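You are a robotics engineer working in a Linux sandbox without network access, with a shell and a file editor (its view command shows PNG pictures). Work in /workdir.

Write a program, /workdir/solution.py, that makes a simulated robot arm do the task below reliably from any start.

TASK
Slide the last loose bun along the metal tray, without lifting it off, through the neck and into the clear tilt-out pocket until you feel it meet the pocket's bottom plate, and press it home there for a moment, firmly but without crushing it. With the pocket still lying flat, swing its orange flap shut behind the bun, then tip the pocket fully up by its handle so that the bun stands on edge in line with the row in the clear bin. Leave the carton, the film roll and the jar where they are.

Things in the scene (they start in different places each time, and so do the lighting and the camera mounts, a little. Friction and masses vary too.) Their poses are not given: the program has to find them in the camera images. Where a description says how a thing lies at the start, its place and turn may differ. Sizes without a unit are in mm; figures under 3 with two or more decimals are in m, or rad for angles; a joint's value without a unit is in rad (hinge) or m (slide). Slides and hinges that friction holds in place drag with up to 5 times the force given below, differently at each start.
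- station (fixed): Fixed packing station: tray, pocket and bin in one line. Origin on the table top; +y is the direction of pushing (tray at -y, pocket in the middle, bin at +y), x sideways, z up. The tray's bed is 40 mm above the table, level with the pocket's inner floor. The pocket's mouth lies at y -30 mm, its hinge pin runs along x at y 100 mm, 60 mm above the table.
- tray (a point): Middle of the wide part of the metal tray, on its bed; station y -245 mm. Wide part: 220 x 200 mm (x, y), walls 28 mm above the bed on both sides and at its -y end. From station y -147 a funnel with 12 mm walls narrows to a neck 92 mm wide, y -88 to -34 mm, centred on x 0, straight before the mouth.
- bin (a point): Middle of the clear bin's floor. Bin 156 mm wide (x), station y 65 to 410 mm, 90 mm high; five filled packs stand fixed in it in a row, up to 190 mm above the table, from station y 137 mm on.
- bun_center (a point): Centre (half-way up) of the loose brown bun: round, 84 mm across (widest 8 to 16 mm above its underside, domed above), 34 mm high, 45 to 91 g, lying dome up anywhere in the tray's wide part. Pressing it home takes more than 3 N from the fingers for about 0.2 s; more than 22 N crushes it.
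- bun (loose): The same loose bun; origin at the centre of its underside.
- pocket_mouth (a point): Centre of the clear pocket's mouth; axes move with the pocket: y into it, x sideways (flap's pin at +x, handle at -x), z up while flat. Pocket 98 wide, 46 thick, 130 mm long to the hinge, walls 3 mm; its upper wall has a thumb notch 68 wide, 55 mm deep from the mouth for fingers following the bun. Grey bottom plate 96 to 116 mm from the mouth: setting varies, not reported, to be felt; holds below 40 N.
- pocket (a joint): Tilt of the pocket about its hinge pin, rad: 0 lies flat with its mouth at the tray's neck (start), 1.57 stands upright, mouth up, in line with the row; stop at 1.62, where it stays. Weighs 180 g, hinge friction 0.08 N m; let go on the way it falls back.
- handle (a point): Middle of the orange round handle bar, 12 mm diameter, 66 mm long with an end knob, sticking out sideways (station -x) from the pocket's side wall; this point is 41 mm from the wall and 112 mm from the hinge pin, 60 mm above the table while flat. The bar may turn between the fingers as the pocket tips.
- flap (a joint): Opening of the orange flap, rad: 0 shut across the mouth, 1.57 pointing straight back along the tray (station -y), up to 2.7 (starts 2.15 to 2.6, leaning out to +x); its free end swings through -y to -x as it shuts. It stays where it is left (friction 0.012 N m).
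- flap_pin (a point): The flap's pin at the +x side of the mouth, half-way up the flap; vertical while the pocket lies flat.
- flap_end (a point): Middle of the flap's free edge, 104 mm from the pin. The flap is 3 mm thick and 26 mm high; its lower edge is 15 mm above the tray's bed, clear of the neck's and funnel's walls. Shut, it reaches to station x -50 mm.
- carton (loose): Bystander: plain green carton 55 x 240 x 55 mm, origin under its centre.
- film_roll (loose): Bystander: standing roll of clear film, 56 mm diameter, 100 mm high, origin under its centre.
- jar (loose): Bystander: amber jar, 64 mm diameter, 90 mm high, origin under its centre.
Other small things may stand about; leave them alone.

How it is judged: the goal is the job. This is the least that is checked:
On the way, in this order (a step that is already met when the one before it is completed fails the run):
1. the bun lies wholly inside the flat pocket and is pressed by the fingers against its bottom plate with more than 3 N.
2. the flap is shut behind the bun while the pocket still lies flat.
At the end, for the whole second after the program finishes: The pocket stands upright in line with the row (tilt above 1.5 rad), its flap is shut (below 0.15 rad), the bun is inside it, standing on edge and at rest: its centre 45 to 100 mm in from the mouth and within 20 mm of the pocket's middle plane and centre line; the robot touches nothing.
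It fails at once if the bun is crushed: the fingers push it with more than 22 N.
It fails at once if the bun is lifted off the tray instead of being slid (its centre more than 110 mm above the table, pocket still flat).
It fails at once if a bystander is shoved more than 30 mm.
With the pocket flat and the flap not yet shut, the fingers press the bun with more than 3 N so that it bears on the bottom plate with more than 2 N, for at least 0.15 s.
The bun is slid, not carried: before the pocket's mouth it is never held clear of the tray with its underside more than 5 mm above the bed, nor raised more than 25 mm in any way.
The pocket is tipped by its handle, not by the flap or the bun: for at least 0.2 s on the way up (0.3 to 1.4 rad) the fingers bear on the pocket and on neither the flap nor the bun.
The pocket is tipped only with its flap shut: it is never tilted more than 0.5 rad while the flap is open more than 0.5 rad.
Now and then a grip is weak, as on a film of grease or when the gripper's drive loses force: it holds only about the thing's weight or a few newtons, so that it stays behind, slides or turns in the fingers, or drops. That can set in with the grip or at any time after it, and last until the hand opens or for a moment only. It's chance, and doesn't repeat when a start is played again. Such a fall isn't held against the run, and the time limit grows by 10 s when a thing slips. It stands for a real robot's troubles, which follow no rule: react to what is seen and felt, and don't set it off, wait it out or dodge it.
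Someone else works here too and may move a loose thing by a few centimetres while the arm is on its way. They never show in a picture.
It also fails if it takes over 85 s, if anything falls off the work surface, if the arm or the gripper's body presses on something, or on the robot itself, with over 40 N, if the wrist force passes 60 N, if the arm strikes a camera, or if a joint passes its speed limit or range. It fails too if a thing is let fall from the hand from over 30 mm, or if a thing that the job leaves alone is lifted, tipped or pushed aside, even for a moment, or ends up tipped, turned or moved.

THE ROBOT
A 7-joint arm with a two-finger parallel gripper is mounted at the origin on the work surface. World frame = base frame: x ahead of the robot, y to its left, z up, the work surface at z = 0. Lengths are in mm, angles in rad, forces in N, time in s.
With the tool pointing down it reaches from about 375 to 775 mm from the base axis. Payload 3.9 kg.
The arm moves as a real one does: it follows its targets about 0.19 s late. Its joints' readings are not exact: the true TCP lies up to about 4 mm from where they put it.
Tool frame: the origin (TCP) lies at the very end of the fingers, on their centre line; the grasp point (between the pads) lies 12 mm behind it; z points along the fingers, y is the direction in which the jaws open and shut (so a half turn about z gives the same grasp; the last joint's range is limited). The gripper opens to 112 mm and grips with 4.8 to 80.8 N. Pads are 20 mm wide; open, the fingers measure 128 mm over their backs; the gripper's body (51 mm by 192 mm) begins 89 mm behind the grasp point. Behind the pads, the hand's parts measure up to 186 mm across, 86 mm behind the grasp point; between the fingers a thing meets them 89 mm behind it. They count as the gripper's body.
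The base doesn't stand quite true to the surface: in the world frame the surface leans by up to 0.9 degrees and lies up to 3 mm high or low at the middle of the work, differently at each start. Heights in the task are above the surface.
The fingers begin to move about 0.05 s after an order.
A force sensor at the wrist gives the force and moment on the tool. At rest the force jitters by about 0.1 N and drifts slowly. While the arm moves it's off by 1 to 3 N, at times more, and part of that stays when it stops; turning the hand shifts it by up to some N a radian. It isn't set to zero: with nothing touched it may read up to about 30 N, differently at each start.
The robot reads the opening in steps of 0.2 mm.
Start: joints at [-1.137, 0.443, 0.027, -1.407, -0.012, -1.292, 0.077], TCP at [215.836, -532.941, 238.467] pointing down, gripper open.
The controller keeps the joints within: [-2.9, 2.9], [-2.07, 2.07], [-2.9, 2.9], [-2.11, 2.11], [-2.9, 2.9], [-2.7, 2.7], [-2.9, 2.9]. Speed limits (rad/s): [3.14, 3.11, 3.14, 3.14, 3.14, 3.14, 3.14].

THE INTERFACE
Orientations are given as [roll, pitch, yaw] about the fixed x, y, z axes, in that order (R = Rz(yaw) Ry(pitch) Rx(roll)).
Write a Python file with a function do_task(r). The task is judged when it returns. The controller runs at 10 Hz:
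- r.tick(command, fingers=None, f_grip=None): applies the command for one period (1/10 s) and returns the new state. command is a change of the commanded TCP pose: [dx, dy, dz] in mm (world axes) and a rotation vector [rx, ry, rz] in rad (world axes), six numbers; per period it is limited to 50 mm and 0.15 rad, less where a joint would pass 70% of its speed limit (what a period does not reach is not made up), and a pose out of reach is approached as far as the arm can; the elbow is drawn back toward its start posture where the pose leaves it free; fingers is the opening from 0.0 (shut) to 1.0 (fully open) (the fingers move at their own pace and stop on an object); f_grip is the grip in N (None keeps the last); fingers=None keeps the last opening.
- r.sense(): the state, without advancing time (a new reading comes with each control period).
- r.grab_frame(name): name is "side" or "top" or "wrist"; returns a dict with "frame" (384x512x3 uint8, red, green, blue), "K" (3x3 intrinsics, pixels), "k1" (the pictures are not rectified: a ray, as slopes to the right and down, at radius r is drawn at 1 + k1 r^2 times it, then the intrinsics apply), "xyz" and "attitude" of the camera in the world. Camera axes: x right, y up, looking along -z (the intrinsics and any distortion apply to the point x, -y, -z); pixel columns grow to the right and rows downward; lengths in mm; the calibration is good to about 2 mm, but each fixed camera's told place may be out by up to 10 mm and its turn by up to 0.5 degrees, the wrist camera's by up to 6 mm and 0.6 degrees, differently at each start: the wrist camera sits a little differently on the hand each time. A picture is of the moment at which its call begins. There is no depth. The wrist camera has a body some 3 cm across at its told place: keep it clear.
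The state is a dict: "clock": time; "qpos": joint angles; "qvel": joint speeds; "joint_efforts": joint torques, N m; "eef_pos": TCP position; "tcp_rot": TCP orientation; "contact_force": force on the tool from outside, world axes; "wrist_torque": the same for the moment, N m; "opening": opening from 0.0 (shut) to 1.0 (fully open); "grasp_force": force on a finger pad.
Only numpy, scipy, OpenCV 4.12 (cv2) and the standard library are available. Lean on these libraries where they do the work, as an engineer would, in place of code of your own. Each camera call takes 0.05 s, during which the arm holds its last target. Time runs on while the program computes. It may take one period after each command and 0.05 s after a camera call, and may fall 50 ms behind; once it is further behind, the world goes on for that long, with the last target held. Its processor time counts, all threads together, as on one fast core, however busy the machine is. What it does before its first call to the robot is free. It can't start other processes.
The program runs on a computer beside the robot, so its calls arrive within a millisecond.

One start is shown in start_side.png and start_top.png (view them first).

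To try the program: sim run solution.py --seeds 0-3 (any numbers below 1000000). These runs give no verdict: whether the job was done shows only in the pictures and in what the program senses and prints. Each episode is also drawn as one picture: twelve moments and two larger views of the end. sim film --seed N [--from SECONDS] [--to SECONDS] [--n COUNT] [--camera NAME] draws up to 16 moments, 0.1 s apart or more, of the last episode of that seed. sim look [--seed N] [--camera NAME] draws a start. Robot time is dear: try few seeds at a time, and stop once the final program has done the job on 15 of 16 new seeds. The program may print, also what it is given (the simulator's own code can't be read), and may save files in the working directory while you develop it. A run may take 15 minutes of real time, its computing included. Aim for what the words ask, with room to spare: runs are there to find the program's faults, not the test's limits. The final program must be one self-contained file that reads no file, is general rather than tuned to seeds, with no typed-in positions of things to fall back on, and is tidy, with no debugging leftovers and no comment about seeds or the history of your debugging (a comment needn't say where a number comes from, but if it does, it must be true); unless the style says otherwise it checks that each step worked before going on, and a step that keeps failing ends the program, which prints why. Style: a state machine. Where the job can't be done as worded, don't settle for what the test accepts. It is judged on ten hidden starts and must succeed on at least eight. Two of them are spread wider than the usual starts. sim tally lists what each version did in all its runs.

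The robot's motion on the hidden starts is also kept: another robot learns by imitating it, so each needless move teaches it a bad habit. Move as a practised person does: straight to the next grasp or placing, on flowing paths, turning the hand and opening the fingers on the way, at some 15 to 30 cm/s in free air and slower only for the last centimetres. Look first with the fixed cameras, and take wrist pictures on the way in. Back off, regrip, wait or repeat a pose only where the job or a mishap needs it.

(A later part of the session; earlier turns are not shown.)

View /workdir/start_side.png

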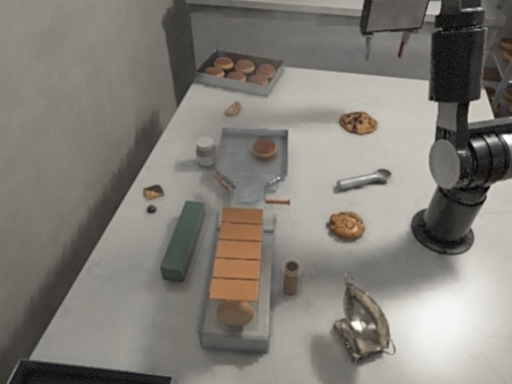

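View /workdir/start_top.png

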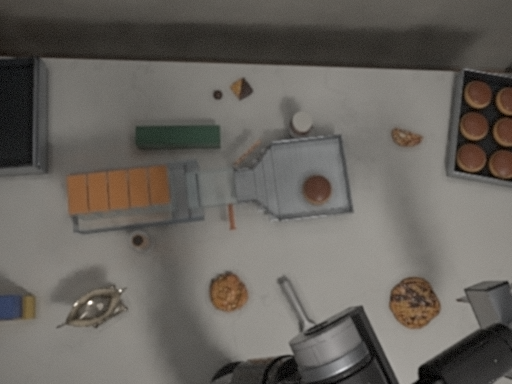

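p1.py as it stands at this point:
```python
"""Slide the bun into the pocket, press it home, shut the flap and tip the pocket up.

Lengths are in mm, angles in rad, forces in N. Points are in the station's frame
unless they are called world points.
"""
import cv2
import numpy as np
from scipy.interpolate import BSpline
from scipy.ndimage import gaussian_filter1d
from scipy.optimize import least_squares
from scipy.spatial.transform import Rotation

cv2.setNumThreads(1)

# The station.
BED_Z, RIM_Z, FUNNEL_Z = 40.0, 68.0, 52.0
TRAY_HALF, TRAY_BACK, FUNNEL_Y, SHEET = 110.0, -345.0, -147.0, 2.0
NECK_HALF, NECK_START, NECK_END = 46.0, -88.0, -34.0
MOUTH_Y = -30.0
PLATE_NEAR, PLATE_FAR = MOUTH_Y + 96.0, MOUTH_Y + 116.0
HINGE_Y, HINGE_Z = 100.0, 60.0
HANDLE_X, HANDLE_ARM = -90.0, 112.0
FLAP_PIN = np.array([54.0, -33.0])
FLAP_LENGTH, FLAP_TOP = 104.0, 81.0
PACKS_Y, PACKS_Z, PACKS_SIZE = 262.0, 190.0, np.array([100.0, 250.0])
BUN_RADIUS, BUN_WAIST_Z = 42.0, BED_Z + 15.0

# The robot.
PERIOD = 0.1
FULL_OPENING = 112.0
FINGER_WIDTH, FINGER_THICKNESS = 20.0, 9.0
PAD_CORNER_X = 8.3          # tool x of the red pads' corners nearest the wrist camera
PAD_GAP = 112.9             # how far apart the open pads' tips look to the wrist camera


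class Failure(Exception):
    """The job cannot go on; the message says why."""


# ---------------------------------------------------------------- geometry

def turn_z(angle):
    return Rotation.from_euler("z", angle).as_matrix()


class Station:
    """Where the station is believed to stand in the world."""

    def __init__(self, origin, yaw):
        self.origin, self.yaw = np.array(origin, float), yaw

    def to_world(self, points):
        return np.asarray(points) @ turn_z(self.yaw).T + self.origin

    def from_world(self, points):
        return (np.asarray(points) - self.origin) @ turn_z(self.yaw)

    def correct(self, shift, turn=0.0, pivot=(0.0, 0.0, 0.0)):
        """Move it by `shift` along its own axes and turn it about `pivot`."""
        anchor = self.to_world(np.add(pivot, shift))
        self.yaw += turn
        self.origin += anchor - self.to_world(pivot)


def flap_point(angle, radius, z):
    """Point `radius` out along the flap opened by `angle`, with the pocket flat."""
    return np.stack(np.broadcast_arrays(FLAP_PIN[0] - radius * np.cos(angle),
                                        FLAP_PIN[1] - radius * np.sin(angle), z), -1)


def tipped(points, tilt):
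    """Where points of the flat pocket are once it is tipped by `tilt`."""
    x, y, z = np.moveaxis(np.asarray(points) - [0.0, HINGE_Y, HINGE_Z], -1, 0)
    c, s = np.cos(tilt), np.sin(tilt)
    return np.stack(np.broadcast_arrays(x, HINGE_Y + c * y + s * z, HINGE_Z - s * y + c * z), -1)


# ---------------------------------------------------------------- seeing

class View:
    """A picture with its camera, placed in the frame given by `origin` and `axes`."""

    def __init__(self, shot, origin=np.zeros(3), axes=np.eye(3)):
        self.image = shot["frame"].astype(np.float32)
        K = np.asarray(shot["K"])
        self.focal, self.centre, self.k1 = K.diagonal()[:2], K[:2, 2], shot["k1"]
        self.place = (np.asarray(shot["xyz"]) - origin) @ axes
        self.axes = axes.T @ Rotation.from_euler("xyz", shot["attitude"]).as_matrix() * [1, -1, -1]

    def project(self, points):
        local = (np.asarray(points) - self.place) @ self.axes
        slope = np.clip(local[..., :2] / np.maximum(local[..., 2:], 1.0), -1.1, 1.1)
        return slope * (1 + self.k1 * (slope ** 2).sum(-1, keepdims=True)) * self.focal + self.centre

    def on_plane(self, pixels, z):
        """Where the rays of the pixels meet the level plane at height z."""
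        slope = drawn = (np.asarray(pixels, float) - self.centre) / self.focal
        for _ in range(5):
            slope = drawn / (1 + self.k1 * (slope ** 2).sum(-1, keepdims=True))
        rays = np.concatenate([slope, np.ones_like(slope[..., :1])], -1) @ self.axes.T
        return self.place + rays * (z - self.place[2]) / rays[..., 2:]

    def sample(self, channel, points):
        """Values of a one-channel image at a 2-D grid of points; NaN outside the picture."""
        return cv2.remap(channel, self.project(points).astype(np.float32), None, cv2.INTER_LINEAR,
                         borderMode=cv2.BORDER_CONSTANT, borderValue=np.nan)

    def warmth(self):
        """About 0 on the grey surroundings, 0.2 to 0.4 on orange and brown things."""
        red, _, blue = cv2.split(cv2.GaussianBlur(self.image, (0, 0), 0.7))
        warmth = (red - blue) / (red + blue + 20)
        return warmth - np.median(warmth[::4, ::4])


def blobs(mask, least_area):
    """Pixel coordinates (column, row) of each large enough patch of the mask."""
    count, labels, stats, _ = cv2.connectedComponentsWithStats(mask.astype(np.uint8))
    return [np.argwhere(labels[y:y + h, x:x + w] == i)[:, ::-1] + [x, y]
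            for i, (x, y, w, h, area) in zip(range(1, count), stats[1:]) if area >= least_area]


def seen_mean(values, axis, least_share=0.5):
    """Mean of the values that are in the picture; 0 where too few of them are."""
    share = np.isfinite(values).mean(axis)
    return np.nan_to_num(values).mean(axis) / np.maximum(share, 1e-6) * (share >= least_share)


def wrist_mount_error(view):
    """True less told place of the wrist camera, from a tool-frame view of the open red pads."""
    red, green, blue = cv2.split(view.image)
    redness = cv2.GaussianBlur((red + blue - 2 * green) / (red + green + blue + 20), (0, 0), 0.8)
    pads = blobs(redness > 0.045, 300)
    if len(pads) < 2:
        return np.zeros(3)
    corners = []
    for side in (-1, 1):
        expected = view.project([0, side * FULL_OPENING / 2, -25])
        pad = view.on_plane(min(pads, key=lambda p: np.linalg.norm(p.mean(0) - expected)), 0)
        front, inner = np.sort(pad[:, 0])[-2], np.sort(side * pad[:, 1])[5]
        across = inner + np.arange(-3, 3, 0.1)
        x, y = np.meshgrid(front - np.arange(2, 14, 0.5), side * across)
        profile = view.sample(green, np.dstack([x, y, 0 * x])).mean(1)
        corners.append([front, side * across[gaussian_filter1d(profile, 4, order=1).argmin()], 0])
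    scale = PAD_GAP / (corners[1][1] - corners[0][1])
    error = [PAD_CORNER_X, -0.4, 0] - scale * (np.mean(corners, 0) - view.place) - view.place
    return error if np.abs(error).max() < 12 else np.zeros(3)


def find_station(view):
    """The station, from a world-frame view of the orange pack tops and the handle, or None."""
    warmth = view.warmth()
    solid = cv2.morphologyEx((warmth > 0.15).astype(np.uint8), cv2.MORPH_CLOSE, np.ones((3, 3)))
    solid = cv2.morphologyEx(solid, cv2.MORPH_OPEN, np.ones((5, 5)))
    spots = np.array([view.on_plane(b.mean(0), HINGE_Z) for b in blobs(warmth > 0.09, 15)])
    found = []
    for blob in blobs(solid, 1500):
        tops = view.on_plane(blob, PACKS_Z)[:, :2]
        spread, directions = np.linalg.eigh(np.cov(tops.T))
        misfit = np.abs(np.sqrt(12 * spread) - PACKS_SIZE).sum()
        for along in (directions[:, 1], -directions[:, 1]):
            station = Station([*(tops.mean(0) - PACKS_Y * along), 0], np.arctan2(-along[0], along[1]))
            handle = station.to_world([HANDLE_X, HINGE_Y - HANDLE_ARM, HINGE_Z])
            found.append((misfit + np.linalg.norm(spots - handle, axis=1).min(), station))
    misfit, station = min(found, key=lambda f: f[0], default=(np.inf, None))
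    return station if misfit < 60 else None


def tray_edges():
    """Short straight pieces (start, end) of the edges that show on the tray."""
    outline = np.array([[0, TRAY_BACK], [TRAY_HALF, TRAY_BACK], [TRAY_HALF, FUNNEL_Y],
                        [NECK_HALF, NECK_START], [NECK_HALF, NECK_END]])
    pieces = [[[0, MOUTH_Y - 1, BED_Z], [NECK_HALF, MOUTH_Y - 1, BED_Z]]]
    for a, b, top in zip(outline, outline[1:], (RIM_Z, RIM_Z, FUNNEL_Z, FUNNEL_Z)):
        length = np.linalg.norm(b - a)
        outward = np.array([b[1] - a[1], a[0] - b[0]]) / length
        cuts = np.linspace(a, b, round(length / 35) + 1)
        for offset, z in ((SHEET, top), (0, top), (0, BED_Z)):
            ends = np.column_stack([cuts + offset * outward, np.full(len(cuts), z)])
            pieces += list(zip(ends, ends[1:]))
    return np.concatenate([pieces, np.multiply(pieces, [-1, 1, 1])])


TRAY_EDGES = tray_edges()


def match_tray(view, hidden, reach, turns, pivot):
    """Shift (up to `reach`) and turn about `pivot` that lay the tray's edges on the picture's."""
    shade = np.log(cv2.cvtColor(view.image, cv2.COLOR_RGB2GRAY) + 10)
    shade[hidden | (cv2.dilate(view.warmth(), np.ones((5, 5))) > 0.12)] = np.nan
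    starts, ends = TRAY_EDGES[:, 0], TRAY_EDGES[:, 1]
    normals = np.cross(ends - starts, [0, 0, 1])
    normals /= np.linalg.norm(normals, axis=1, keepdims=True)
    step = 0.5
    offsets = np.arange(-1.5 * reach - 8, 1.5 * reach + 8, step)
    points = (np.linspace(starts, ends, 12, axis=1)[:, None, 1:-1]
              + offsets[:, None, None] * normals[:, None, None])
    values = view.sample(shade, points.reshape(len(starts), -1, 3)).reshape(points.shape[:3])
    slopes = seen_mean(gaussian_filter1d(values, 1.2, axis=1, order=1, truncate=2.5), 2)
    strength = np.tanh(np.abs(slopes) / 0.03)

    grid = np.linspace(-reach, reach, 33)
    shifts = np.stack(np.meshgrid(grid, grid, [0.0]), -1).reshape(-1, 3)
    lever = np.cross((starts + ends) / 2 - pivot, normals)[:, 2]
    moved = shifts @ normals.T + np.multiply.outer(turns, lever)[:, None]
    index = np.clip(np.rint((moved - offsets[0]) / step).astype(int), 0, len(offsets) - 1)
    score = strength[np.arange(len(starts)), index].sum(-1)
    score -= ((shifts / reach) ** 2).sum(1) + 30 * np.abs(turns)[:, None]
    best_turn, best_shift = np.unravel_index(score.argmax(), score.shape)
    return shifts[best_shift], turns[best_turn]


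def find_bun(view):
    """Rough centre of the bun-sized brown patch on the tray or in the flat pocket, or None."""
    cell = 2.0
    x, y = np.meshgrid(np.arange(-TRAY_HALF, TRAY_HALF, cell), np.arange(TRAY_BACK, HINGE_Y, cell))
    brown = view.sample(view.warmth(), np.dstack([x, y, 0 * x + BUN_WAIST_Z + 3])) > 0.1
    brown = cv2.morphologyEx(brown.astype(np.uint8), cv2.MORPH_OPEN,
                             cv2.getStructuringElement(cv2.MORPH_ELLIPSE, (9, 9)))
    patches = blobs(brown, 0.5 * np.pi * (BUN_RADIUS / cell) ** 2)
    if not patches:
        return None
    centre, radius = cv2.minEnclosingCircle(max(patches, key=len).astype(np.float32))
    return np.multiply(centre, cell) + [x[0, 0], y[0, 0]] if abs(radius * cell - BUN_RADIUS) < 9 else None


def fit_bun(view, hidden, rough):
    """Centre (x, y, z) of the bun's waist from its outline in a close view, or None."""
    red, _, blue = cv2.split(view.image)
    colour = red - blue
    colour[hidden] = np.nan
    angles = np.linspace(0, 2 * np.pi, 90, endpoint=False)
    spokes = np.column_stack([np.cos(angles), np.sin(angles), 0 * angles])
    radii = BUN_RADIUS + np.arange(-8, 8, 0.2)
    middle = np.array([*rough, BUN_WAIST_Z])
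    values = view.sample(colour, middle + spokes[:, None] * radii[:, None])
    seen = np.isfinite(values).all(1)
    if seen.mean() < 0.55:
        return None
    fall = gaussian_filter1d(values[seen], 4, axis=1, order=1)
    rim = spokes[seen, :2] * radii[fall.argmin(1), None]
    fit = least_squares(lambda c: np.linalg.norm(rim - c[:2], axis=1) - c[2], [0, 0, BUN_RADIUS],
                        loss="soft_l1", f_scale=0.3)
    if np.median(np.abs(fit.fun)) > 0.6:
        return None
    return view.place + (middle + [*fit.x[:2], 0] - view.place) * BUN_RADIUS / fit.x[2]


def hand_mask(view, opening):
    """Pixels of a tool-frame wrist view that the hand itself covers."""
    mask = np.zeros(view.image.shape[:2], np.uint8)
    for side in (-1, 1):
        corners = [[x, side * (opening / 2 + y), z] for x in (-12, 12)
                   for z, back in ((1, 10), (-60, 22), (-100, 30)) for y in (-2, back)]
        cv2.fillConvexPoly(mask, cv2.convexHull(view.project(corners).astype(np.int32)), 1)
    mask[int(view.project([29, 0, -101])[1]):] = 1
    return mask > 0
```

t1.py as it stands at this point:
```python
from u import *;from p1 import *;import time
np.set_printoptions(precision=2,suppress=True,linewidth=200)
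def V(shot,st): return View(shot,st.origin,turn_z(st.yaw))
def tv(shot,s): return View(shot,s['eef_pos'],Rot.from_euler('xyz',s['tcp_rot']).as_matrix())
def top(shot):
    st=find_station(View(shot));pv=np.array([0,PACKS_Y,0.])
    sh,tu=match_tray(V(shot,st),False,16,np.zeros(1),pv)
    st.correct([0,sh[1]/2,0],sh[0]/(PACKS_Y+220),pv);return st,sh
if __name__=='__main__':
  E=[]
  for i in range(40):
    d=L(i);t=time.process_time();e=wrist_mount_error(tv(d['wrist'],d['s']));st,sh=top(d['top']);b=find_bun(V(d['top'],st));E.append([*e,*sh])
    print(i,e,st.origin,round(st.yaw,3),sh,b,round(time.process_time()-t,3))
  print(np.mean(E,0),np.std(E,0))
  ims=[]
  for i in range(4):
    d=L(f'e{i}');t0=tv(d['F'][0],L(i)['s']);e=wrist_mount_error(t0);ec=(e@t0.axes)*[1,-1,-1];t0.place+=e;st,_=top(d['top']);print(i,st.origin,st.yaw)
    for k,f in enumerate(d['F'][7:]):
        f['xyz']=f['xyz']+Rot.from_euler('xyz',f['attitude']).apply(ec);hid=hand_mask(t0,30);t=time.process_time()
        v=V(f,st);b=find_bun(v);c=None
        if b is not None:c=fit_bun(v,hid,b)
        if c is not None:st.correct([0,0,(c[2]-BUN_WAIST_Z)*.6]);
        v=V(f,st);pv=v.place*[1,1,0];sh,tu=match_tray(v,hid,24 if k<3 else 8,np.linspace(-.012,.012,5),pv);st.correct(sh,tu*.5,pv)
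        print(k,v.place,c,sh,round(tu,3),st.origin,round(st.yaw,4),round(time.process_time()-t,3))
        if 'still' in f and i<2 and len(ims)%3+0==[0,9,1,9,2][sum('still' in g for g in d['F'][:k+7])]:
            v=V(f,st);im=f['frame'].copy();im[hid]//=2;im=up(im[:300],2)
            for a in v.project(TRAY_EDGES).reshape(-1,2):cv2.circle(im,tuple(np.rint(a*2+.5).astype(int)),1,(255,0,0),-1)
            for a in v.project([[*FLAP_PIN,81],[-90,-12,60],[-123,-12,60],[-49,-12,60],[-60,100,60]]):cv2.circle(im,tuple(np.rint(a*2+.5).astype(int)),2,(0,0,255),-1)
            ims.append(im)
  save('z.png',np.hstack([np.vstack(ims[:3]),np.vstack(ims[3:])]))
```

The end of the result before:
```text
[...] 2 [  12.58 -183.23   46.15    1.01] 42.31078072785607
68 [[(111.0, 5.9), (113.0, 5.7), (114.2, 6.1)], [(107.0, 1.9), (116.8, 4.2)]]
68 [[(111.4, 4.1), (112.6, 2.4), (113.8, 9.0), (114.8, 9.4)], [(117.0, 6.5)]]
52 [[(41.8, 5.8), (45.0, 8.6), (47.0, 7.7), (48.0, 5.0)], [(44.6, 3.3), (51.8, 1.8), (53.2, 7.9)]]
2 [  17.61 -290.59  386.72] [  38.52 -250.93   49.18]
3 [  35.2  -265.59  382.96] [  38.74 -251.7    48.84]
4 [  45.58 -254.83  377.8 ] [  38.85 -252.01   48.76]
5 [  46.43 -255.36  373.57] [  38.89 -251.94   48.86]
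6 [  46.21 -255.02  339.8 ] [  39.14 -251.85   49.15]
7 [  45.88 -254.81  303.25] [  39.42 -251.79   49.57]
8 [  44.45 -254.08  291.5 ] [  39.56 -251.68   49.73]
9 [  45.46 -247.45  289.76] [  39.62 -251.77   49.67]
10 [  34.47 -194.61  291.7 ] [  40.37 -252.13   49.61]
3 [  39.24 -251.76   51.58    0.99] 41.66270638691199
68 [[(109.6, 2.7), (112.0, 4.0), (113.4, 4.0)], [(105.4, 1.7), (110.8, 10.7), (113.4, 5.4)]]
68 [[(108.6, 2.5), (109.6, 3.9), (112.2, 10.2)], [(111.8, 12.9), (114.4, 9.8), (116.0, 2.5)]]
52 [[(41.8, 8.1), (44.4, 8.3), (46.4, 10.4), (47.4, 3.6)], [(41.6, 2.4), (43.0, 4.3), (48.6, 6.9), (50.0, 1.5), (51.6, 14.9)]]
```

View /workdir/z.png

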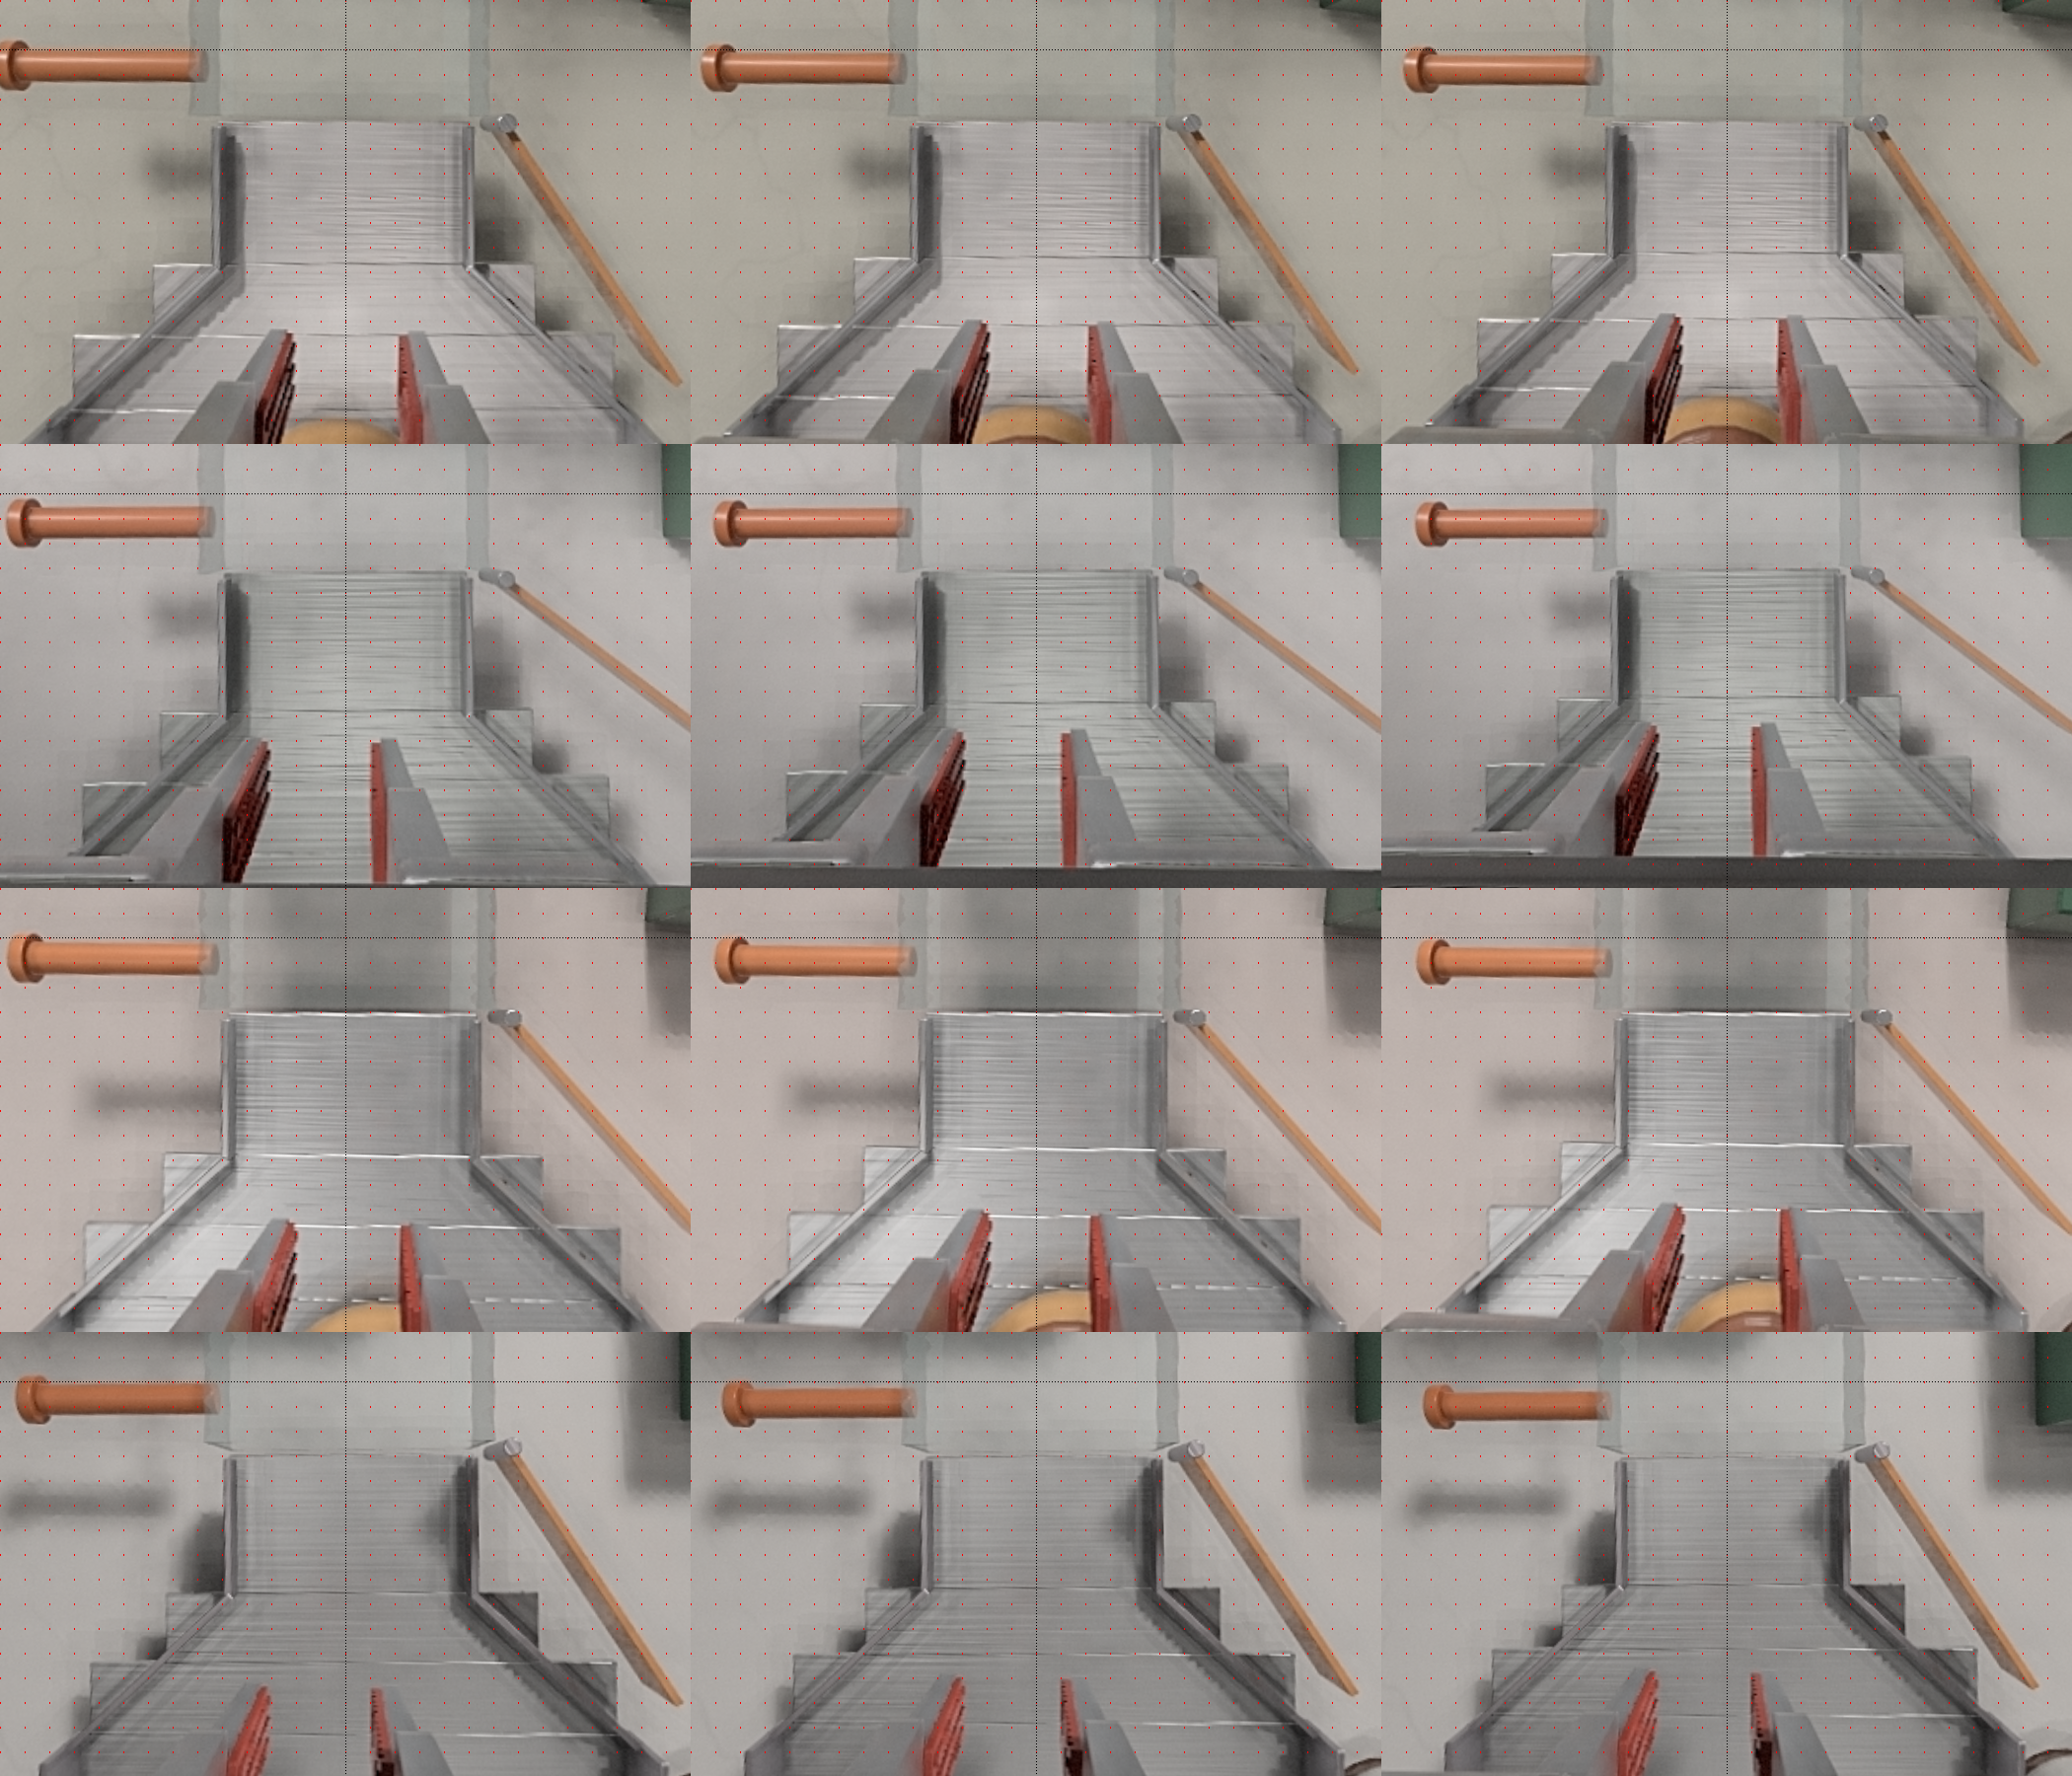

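```bash
cd /workdir; python3 - <<'E'
s=open('p1.py').read()
s=s.replace("-147.0, 2.0","-147.0, 3.0")
s=s.replace("MOUTH_Y = -30.0\n","BED_STEPS = ((75.5, -88.0), (106.5, -117.0))      # corners of the bed outside the funnel\nMOUTH_Y = -30.0\n")
s=s.replace("BED_Z + 15.0\n","BED_Z + 15.0\nBUN_OUTLINE = 41.6          # radius of the bun's outline in the pictures\n")
s=s.replace("* BUN_RADIUS / fit.x[2]","* BUN_OUTLINE / fit.x[2]")
s=s.replace("    for a, b, top in zip(outline","""    for x, y in BED_STEPS:
        pieces += [[[x - 20, y, BED_Z], [x, y, BED_Z]], [[x, y - 20, BED_Z], [x, y, BED_Z]]]
    for a, b, top in zip(outline""")
s=s.replace("262.0, 190.0","260.0, 190.0").replace("[29, 0, -101]","[28, 0, -101]")
s=s.replace('''def hand_mask(''','''def handle_offset(view, hidden):
    """How far along y the flat pocket's handle lies from where it is expected, or None."""
    red, _, blue = cv2.split(view.image)
    colour = red - blue
    colour[hidden] = np.nan
    offsets = np.arange(-14, 14.1, 0.25)
    x, y = np.meshgrid(np.arange(-105.0, -62.0), HINGE_Y - HANDLE_ARM + offsets)
    values = view.sample(colour, np.dstack([x, y, 0 * x + HINGE_Z]))
    whole = np.isfinite(values).all(0)
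    if whole.sum() < 12:
        return None
    profile = values[:, whole].mean(1)
    bar = offsets[profile > profile.min() + 0.35 * np.ptp(profile)]
    return (bar[0] + bar[-1]) / 2 if np.ptp(profile) > 20 and 10 < np.ptp(bar) < 16 else None


def flap_angle(view, hidden, angles, tilt=0.0):
    """The one of `angles` at which the orange flap is seen, or None."""
    warmth = view.warmth()
    warmth[hidden] = np.nan
    radii = np.arange(30.0, FLAP_LENGTH - 2, 2)

    def warmth_along(turn, z):
        return view.sample(warmth, tipped(flap_point(angles[:, None] + turn, radii, z), tilt))

    flap = np.mean([warmth_along(0, z) for z in (FLAP_TOP - 2, FLAP_TOP - 12, FLAP_TOP - 22)], 0)
    beside = np.fmin(warmth_along(14 / radii, FLAP_TOP - 12), warmth_along(-14 / radii, FLAP_TOP - 12))
    score = seen_mean(flap - beside, 1, 0.25)
    if score.max() < 0.025:
        return None
    near_best = (score > 0.9 * score.max()) & (np.abs(angles - angles[score.argmax()]) < 0.15)
    return angles[near_best].mean()


def hand_mask(''')
open('p1.py','w').write(s)
s=open('t1.py').read()
s=s.replace("sh,b,round(","sh,b,flap_angle(V(d['top'],st),False,np.arange(1.8,2.85,.02)),round(")
s=s.replace("round(st.yaw,4),","round(st.yaw,4),handle_offset(V(f,st),hid),flap_angle(V(f,st),hid,np.arange(1.8,2.85,.02)),")
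open('t1.py','w').write(s)
E
OMP_NUM_THREADS=1 python3 t1.py | sed -E 's/([0-9]\.[0-9]{4})[0-9]+/\1/g'
```

```text
0 [ 3.18 -1.25  1.43] [575.52 -39.56   0.  ] -0.225 [-2.  3.  0.] [  -2.01 -185.78] 2.1700 0.086
1 [2.74 4.41 0.17] [531.49 -19.35   0.  ] 0.192 [-2.  7.  0.] [ -17.86 -223.14] 2.4700 0.083
2 [ 3.93 -0.99 -1.64] [ 578.95 -101.01    0.  ] -0.179 [5. 5. 0.] [  10.6  -184.92] 2.3100 0.075
3 [-0.17  0.22  2.11] [556.68  53.18   0.  ] 0.049 [10.  4.  0.] [  35.17 -254.2 ] 2.1500 0.078
4 [-1.2   0.21 -4.91] [551.75   9.79   0.  ] -0.186 [4. 4. 0.] [   6.38 -193.63] 2.4500 0.069
5 [-4.78 -1.35 -2.62] [591.97 129.48   0.  ] -0.104 [4. 6. 0.] [ -48.49 -227.65] 2.3900 0.077
6 [ 0.37 -1.46  4.01] [557.37 -52.84   0.  ] -0.051 [-2. -2.  0.] [  21.74 -258.74] 2.4400 0.069
7 [0.42 1.71 1.06] [539.29 -12.79   0.  ] -0.109 [9. 4. 0.] [  -2.85 -162.02] 2.2500 0.072
8 [1.13 1.9  0.76] [555.67 -11.3    0.  ] 0.13 [ 3. -1.  0.] [  33.02 -175.71] 2.5200 0.072
9 [-0.07 -2.39  1.02] [576.7   91.63   0.  ] 0.114 [-1. -3.  0.] [  -3.64 -162.78] 2.3300 0.076
10 [ 3.31  4.37 -3.37] [560.81 -60.05   0.  ] -0.169 [-3.  4.  0.] [ -14.2  -226.84] 2.2800 0.072
11 [ 4.23 -2.17 -2.66] [577.21  98.63   0.  ] -0.195 [8. 4. 0.] [ -40.63 -247.1 ] 2.5700 0.072
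12 [-2.25  0.93  3.37] [592.58 101.16   0.  ] -0.138 [6. 2. 0.] [   8. -253.] 2.4600 0.066
13 [ 0.15 -3.22  2.03] [578.45  59.81   0.  ] -0.098 [ 9. -3.  0.] [ -35.56 -202.71] 2.2500 0.074
14 [ 2.03 -0.94  0.6 ] [ 530.18 -102.2     0.  ] 0.168 [ 2. -4.  0.] [  10.46 -198.15] 2.3600 0.069
15 [-0.24  5.95  3.24] [562.75 -13.46   0.  ] -0.201 [3. 3. 0.] [ -26.97 -256.62] 2.3300 0.062
16 [3.42 0.93 2.48] [513.07  38.59   0.  ] -0.061 [ 4. -2.  0.] [  11.11 -187.93] 2.5600 0.065
17 [-3.65  0.88  3.49] [504.   104.34   0.  ] -0.066 [-1.  8.  0.] [ -37.92 -192.26] 2.2300 0.07
18 [ 3.3  -0.71  3.65] [544.13  62.42   0.  ] -0.176 [7. 6. 0.] [  21.68 -282.31] 2.1700 0.07
19 [ 0.65  3.31 -0.46] [603.    72.58   0.  ] -0.181 [7. 1. 0.] [ -25.49 -192.49] 2.16 0.07
20 [0.11 0.15 2.07] [570.06  24.36   0.  ] 0.017 [  3. -10.   0.] [  16.83 -202.22] 2.3700 0.081
21 [-2.08 -0.39  0.94] [585.57  15.24   0.  ] -0.177 [ 8. -1.  0.] [  10.38 -181.08] 2.3500 0.067
22 [ 1.68 -0.68 -2.86] [566.09 -44.05   0.  ] 0.069 [4. 0. 0.] [  13.45 -212.82] 2.3200 0.07
23 [ 1.67 -0.72  4.29] [531.22  60.12   0.  ] -0.174 [ 5. -1.  0.] [ -10.04 -265.38] 2.18 0.076
24 [-5.17  5.09 -2.13] [561.3   66.77   0.  ] 0.015 [15.  5.  0.] [ -40.28 -184.56] 2.4600 0.074
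25 [2.18 4.36 0.16] [509.64 -10.07   0.  ] -0.056 [-3.  5.  0.] [ -19.33 -225.29] 2.3300 0.066
26 [4.82 1.71 0.8 ] [511.6  -37.62   0.  ] 0.081 [-6.  3.  0.] [  23.14 -266.14] 2.2700 0.074
27 [-1.05 -3.84 -2.44] [534.41 -49.88   0.  ] -0.072 [2. 2. 0.] [  21.08 -170.37] 2.4500 0.074
28 [-3.8   2.67 -2.86] [508.29 -25.52   0.  ] -0.197 [3. 1. 0.] [ -16.13 -209.84] 2.2400 0.068
29 [ 2.93 -0.13  2.27] [570.18 122.19   0.  ] -0.083 [5. 2. 0.] [ -36.49 -211.33] 2.6100 0.064
30 [ 2.63  0.46 -3.06] [494.96 -88.41   0.  ] 0.052 [1. 1. 0.] [ -21.16 -235.66] 2.2100 0.074
31 [-3.26 -4.74  0.2 ] [ 547.81 -135.52    0.  ] -0.002 [7. 3. 0.] [  -3.47 -223.74] 2.4700 0.071
32 [-0.78  1.22  2.24] [591.16 147.39   0.  ] -0.074 [12.  3.  0.] [ -15.47 -174.79] 2.4100 0.07
33 [-6.07  0.13 -0.95] [581.49  99.16   0.  ] -0.115 [-2.  1.  0.] [   8.32 -183.5 ] 2.3600 0.07
34 [3.29 2.23 0.22] [591.83  60.1    0.  ] 0.074 [6. 2. 0.] [  33.57 -230.91] 2.1900 0.072
35 [ 3.45 -0.61 -4.77] [491.88 -86.18   0.  ] 0.198 [-1. -1.  0.] [  30. -274.] 2.4400 0.069
36 [-1.34 -1.9  -3.38] [531.04 -57.     0.  ] -0.041 [ 1. -2.  0.] [  17.55 -209.43] 2.5600 0.069
37 [ 0.75  1.45 -4.56] [516.97  99.63   0.  ] 0.098 [3. 3. 0.] [   0.   -162.32] 2.3700 0.069
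38 [ 2.43 -0.89  1.1 ] [539.76  86.53   0.  ] 0.067 [5. 1. 0.] [  50.22 -219.  ] 2.3900 0.068
39 [-2.28 -2.36 -0.33] [537.07 -67.18   0.  ] -0.079 [4. 1. 0.] [  35.28 -234.05] 2.5300 0.065
[0.41 0.34 0.02 3.55 1.6  0.  ] [2.77 2.4  2.57 4.42 3.4  0.  ]
0 [575.54 -39.54   0.  ] -0.2250
0 [ -29.06 -320.    400.57] None [-4.5  1.5  0. ] 0.012 [569.65 -36.48   0.  ] -0.219 None None 0.079
1 [ -11.31 -263.9   391.21] [  -2.4  -188.28   56.73] [ 1.5 -1.5  0. ] 0.012 [569.26 -37.87   1.04] -0.213 None None 0.07
2 [  -3.04 -219.32  386.37] [  -2.98 -187.48   54.6 ] [ 0.  -1.5  0. ] 0.012 [567.66 -39.04   0.8 ] -0.207 None None 0.064
3 [   3.3  -189.63  383.28] [  -2.26 -186.43   54.04] [0. 0. 0.] 0.006 [567.1  -38.94   0.22] -0.204 None None 0.047
4 [   8.26 -176.67  378.46] [  -1.95 -186.65   54.51] [ 0.5 -0.5  0. ] 0.0 [567.49 -39.53  -0.07] -0.204 None 2.1700 0.05
5 [   8.61 -176.48  374.4 ] [  -2.42 -186.13   54.84] [ 0.  -4.5  0. ] 0.0 [566.58 -43.93  -0.17] -0.204 None 2.2000 0.071
6 [   8.33 -171.74  340.66] [  -2.02 -181.55   54.89] [0.5 0.  0. ] 0.0 [567.07 -44.03  -0.23] -0.204 None 2.2000 0.06
7 [   7.45 -171.58  304.12] [  -2.09 -181.5    55.  ] [0.5 0.  0. ] 0.0 [567.56 -44.14  -0.23] -0.204 None 1.9600 0.044
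8 [   5.46 -171.2   292.52] [  -2.43 -181.48   55.17] [-1. -7.  0.] 0.012 [564.14 -50.61  -0.13] -0.198 None 2.12 0.042
9 [   8.19 -159.1   293.03] [  -1.44 -174.41   54.83] [0.5 0.5 0. ] 0.0 [564.73 -50.22  -0.23] -0.198 None 2.2200 0.047
10 [  10.53 -124.12  291.52] [  -1.54 -174.97   54.48] [1. 7. 0.] 0.0 [567.09 -43.56  -0.54] -0.198 None 2.2000 0.052
11 [ 11.86 -79.5  293.87] None [0.5 3.5 0. ] 0.006 [568.03 -40.21  -0.54] -0.195 None 2.1900 0.048
12 [ 13.43 -42.25 293.97] None [-0.5 -0.5  0. ] 0.0 [567.44 -40.6   -0.54] -0.195 2.125 2.2100 0.045
13 [ 13.23 -31.44 294.48] None [0. 0. 0.] 0.0 [567.44 -40.6   -0.54] -0.195 2.125 2.2100 0.046
14 [ 14.5  -25.92 295.76] None [2. 0. 0.] -0.012 [569.57 -40.94  -0.54] -0.201 1.375 2.1900 0.045
15 [ 13.78   5.04 296.34] None [-1.  0.  0.] 0.012 [568.61 -40.83  -0.54] -0.195 1.375 2.1900 0.046
16 [ 15.21  39.13 298.34] None [ 0.5 -0.5  0. ] 0.0 [569.   -41.41  -0.54] -0.195 1.25 2.2800 0.047
17 [ 15.08  49.04 298.92] None [0. 0. 0.] 0.0 [569.   -41.41  -0.54] -0.195 1.125 None 0.045
18 [ 15.96  49.24 299.15] None [5.5 0.  0. ] 0.0 [574.4  -42.48  -0.54] -0.195 1.125 None 0.046
19 [ 13.65  47.42 296.61] None [-5.  1.  0.] 0.0 [569.68 -40.53  -0.54] -0.195 0.5 2.1600 0.041
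20 [ 20.16  37.59 298.64] None [-0.5  0.5  0. ] 0.0 [569.29 -39.94  -0.54] -0.195 None 2.1700 0.04
21 [ 16.29  19.44 301.26] None [0. 3. 0.] 0.0 [569.87 -37.    -0.54] -0.195 None 2.16 0.043
22 [  4.58  -4.16 304.67] [  -3.11 -184.38   53.56] [ 0. -1.  0.] 0.006 [569.66 -37.99  -1.4 ] -0.192 1.25 2.1900 0.045
23 [ -7.67 -17.52 307.01] [  -3.3  -183.3    54.03] [0.5 0.5 0. ] -0.006 [570.3  -37.63  -1.99] -0.195 1.5 None 0.046
24 [-13.62 -21.22 310.36] [  -3.21 -183.66   54.94] [0.5 0.5 0. ] 0.0 [570.88 -37.23  -2.02] -0.195 1.125 None 0.045
1 [530.96 -19.46   0.  ] 0.1898
0 [ -90.72 -314.98  399.79] None [  7.5 -16.5   0. ] 0.012 [539.48 -34.07   0.  ] 0.1958 None None 0.056
1 [ -61.42 -255.97  394.56] [ -17.29 -224.52   53.69] [ 4.5 -1.5  0. ] 0.012 [542.61 -34.61  -0.78] 0.2018 None None 0.064
2 [ -41.06 -223.51  389.37] [ -21.28 -224.13   55.01] [-4.5 -1.5  0. ] 0.012 [537.14 -37.01  -0.78] 0.2078 None None 0.057
3 [ -20.78 -203.5   385.66] [ -16.49 -223.27   54.92] [1.  0.5 0. ] 0.0 [538.01 -36.32  -0.82] 0.2078 None None 0.047
4 [ -12.64 -196.88  380.49] [ -17.28 -223.94   54.83] [0. 0. 0.] 0.006 [537.43 -36.4   -0.93] 0.2108 None None 0.045
5 [ -11.93 -197.58  376.1 ] [ -17.32 -223.93   55.11] [ 0. -1.  0.] 0.006 [537.05 -37.47  -0.86] 0.2138 None None 0.047
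6 [ -12.06 -196.24  342.25] [ -17.17 -222.87   55.27] [0. 0. 0.] 0.0 [537.05 -37.47  -0.7 ] 0.2138 None None 0.048
7 [ -12.34 -195.95  305.79] [ -17.01 -222.83   54.88] [ 0.  -3.5  0. ] 0.0 [537.79 -40.89  -0.77] 0.2138 None None 0.048
8 [ -13.63 -191.35  294.16] [ -16.89 -219.24   54.84] [0.5 3.  0. ] -0.006 [538.21 -37.77  -0.87] 0.2108 None None 0.051
9 [ -10.83 -189.68  293.48] [ -17.23 -222.3    54.97] [ 0. -3.  0.] -0.006 [539.41 -40.62  -0.89] 0.2078 None None 0.049
10 [  -5.78 -141.5   294.45] None [0.5 4.5 0. ] 0.0 [538.97 -36.11  -0.89] 0.2078 None 2.4900 0.041
11 [  1.87 -82.17 295.33] None [ 0.5 -0.5  0. ] 0.0 [539.56 -36.5   -0.89] 0.2078 None 2.5300 0.042
12 [  7.52 -31.01 295.45] None [ 1.  -0.5  0. ] 0.006 [540.55 -36.82  -0.89] 0.2108 1.5 2.5300 0.042
13 [  7.26 -17.31 295.56] None [0.5 0.5 0. ] 0.0 [540.94 -36.23  -0.89] 0.2108 1.0 2.5200 0.039
14 [  7.88 -12.67 295.72] None [-1.  0.  0.] 0.0 [539.96 -36.44  -0.89] 0.2108 0.875 2.5200 0.033
15 [  9.56  18.28 297.39] None [1.5 0.  0. ] 0.0 [541.43 -36.13  -0.89] 0.2108 0.5 2.5000 0.037
16 [  8.1   52.52 299.91] None [-0.5 -1.   0. ] 0.0 [541.15 -37.21  -0.89] 0.2108 1.0 None 0.036
17 [  8.03  63.11 300.62] None [0. 0. 0.] 0.0 [541.15 -37.21  -0.89] 0.2108 0.875 None 0.037
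18 [  8.67  63.03 300.99] None [6. 0. 0.] 0.0 [547.02 -35.95  -0.89] 0.2108 1.0 None 0.038
19 [  6.58  59.56 300.89] None [-1.5  0.5  0. ] 0.0 [545.44 -35.78  -0.89] 0.2108 None 2.4400 0.037
20 [  8.82  48.44 303.1 ] None [-4.5 -2.   0. ] 0.0 [541.46 -38.67  -0.89] 0.2108 None 2.5300 0.038
21 [  7.57  31.13 305.69] None [0.5 2.5 0. ] -0.006 [541.33 -36.12  -0.89] 0.2078 1.5 2.5200 0.036
22 [ -6.16   6.99 308.12] None [-0.5  2.5  0. ] 0.0 [540.33 -33.78  -0.89] 0.2078 -0.125 None 0.037
23 [-18.95 -10.29 309.75] None [0.5 0.5 0. ] 0.0 [540.71 -33.19  -0.89] 0.2078 0.0 None 0.035
24 [-24.61 -13.03 310.59] None [-1.  -0.5  0. ] 0.006 [539.78 -33.82  -0.89] 0.2108 0.625 None 0.037
2 [ 578.66 -101.      0.  ] -0.1808
0 [ -34.92 -294.09  401.78] None [-1.5 -1.5  0. ] 0.012 [ 575.21 -101.69    0.  ] -0.1749 None None 0.053
1 [ -10.88 -244.44  397.81] [   5.77 -186.46   51.7 ] [-4.5 -1.5  0. ] 0.012 [ 569.08 -102.07   -1.98] -0.1689 None None 0.056
2 [   8.41 -206.7   393.33] [  11.12 -185.46   53.81] [ 0.  -1.5  0. ] 0.0 [ 568.83 -103.55   -2.69] -0.1689 None None 0.059
3 [  17.66 -182.02  390.07] [  11.45 -184.22   54.17] [0.5 0.5 0. ] 0.006 [ 568.86 -103.1    -3.19] -0.1659 None 1.8800 0.052
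4 [  23.43 -172.38  385.1 ] [  10.97 -184.86   54.17] [ 0.5 -4.5  0. ] 0.0 [ 568.61 -107.62   -3.69] -0.1659 None 2.3400 0.049
5 [  23.74 -168.36  381.18] [  10.57 -180.38   54.64] [0. 0. 0.] 0.0 [ 568.61 -107.62   -3.91] -0.1659 None 2.3400 0.052
6 [  23.49 -168.04  347.68] [  10.39 -180.35   54.42] [-0.5 -0.5  0. ] 0.0 [ 568.04 -108.03   -4.26] -0.1659 None 2.3200 0.049
7 [  23.66 -167.35  311.15] [  10.83 -179.86   54.99] [ 0. -1.  0.] 0.0 [ 567.87 -109.02   -4.26] -0.1659 None None 0.057
8 [  22.34 -165.8   299.45] [  10.81 -178.82   55.26] [ 0. -6.  0.] 0.0 [ 566.88 -114.94   -4.11] -0.1659 None None 0.048
9 [  24.22 -155.43  299.5 ] [  10.93 -172.64   54.99] [0.5 0.5 0. ] -0.006 [ 567.93 -114.53   -4.11] -0.1689 None 2.3200 0.046
10 [  20.34 -120.34  299.36] [  10.58 -172.76   54.71] [-0.5 -1.   0. ] 0.0 [ 567.27 -115.43   -4.28] -0.1689 None 2.4500 0.049
11 [ 16.46 -68.39 300.69] None [ 1.  -0.5  0. ] -0.006 [ 568.38 -116.08   -4.28] -0.1719 None 2.4600 0.043
12 [ 11.88 -27.72 300.72] None [0.  1.5 0. ] 0.0 [ 568.64 -114.6    -4.28] -0.1719 None 2.4300 0.042
13 [ 10.23 -19.   300.83] None [-0.5  2.5  0. ] 0.012 [ 568.45 -112.09   -4.28] -0.1659 8.875 2.3900 0.04
14 [ 10.53 -15.97 300.96] None [0. 8. 0.] -0.006 [ 569.82 -104.18   -4.28] -0.1689 1.5 2.3300 0.039
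15 [ 13.85   6.7  302.8 ] None [1. 2. 0.] -0.006 [ 571.13 -102.33   -4.28] -0.1719 -0.875 2.3000 0.044
16 [ 12.37  38.99 305.21] None [-1.  -0.5  0. ] 0.0 [ 570.06 -102.66   -4.28] -0.1719 -1.0 2.2900 0.039
17 [ 12.85  48.9  305.8 ] None [ 5.5 -0.5  0. ] 0.0 [ 575.39 -104.09   -4.28] -0.1719 -0.875 None 0.039
18 [  7.8   49.52 306.1 ] None [-0.5  0.   0. ] 0.0 [ 574.9  -104.     -4.28] -0.1719 -0.75 None 0.039
19 [ 11.89  47.49 306.41] None [-4.5 -2.   0. ] 0.0 [ 570.13 -105.2    -4.28] -0.1719 1.625 2.2900 0.044
20 [ 18.11  40.44 308.51] None [-1.  1.  0.] 0.006 [ 569.42 -104.12   -4.28] -0.1689 None 2.2900 0.042
21 [ 14.92  21.46 311.02] None [-2.5  0.5  0. ] -0.012 [ 566.93 -103.1    -4.28] -0.1749 None 2.3400 0.04
22 [  5.92  -0.05 313.48] [  13.5  -181.23   54.87] [3. 0. 0.] 0.0 [ 569.88 -103.62   -4.36] -0.1749 1.5 2.3500 0.049
23 [ -9.2  -14.77 314.87] [  11.05 -180.86   55.37] [0.  0.5 0. ] 0.0 [ 569.97 -103.13   -4.14] -0.1749 1.5 None 0.05
24 [-13.82 -18.16 315.25] [  11.41 -181.03   55.62] [1.  0.5 0. ] -0.006 [ 571.09 -102.86   -3.77] -0.1779 0.875 None 0.044
3 [556.18  53.13   0.  ] 0.0471
0 [ -48.67 -375.26  397.94] None [-1.5  6.   0. ] 0.0 [554.4   59.05   0.  ] 0.0472 None None 0.048
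1 [  -9.64 -329.49  398.77] [  37.06 -250.82   43.49] [-1.5  3.   0. ] 0.0 [552.76  61.98  -6.91] 0.0472 None None 0.054
2 [  18.8  -293.45  391.05] [  39.7  -254.26   59.29] [1.5 0.  0. ] 0.006 [553.38  61.95  -4.33] 0.0502 None None 0.056
3 [  35.07 -268.57  386.48] [  38.68 -254.86   56.35] [ 0.5 -0.5  0. ] 0.0 [553.91  61.47  -3.52] 0.0502 None None 0.043
4 [  45.03 -257.39  381.07] [  38.42 -254.55   55.42] [ 0.5 -0.5  0. ] -0.006 [555.2   61.17  -3.27] 0.0472 None None 0.044
5 [  45.38 -257.42  376.69] [  37.91 -254.     55.24] [-0.5  0.   0. ] 0.0 [554.7   61.15  -3.12] 0.0472 None None 0.04
6 [  45.66 -257.09  342.94] [  38.65 -253.9    54.97] [1. 0. 0.] 0.006 [554.93  61.02  -3.14] 0.0502 None None 0.044
7 [  44.33 -256.87  306.36] [  37.97 -253.83   55.06] [0. 0. 0.] 0.0 [554.93  61.02  -3.1 ] 0.0502 None None 0.046
8 [  42.9  -256.13  294.58] [  38.07 -253.73   55.04] [ 0.  -0.5  0. ] 0.0 [554.96  60.52  -3.08] 0.0502 None None 0.043
9 [  43.97 -249.    292.82] [  38.15 -253.26   55.03] [0.  2.5 0. ] 0.006 [554.09  62.85  -3.06] 0.0532 None None 0.041
10 [  33.5  -198.56  294.85] [  38.79 -255.59   54.86] [ 1.  -5.5  0. ] -0.006 [555.98  57.54  -3.14] 0.0502 None None 0.042
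11 [  17.97 -117.51  295.36] None [0.5 3.5 0. ] 0.0 [556.3   61.06  -3.14] 0.0502 None 2.1600 0.035
12 [  5.15 -60.98 295.74] None [0.5 0.5 0. ] 0.0 [556.77  61.58  -3.14] 0.0502 1.0 2.18 0.035
13 [  0.57 -46.32 296.01] None [0. 0. 0.] 0.0 [556.77  61.58  -3.14] 0.0502 0.875 2.18 0.036
14 [  0.25 -40.65 296.43] None [0. 0. 0.] 0.0 [556.77  61.58  -3.14] 0.0502 0.875 2.18 0.034
15 [  2.87  -9.82 296.7 ] None [1. 0. 0.] -0.006 [557.8   61.64  -3.14] 0.0472 0.625 2.1700 0.039
16 [  2.17  24.38 300.19] None [-0.5 -1.5  0. ] 0.0 [557.37  60.12  -3.14] 0.0472 1.875 2.2 0.041
17 [  2.19  35.24 301.74] None [-3.5  0.5  0. ] -0.012 [553.64  60.46  -3.14] 0.0412 0.875 2.3400 0.039
18 [  6.6   34.9  302.56] None [0. 3. 0.] 0.0 [553.52  63.46  -3.14] 0.0412 -2.125 2.24 0.039
19 [  9.29  29.85 301.43] None [8. 0. 0.] 0.006 [561.6   63.76  -3.14] 0.0442 -1.375 2.0900 0.038
20 [  1.68  21.01 303.57] None [-7.5  1.   0. ] -0.012 [553.94  64.44  -3.14] 0.0382 None 2.2 0.038
21 [  3.8    2.77 306.12] None [ 3.5 -1.   0. ] 0.012 [557.49  63.55  -3.14] 0.0442 0.0 2.1700 0.039
22 [-12.15 -16.14 308.54] None [0.5 1.  0. ] -0.006 [558.    64.54  -3.14] 0.0412 -0.5 None 0.038
23 [-25.12 -31.01 310.19] None [0.5 1.  0. ] 0.0 [558.46  65.55  -3.14] 0.0412 -1.125 None 0.039
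24 [-30.99 -34.82 311.02] None [0. 1. 0.] 0.0 [558.41  66.55  -3.14] 0.0412 -2.0 None 0.036
```

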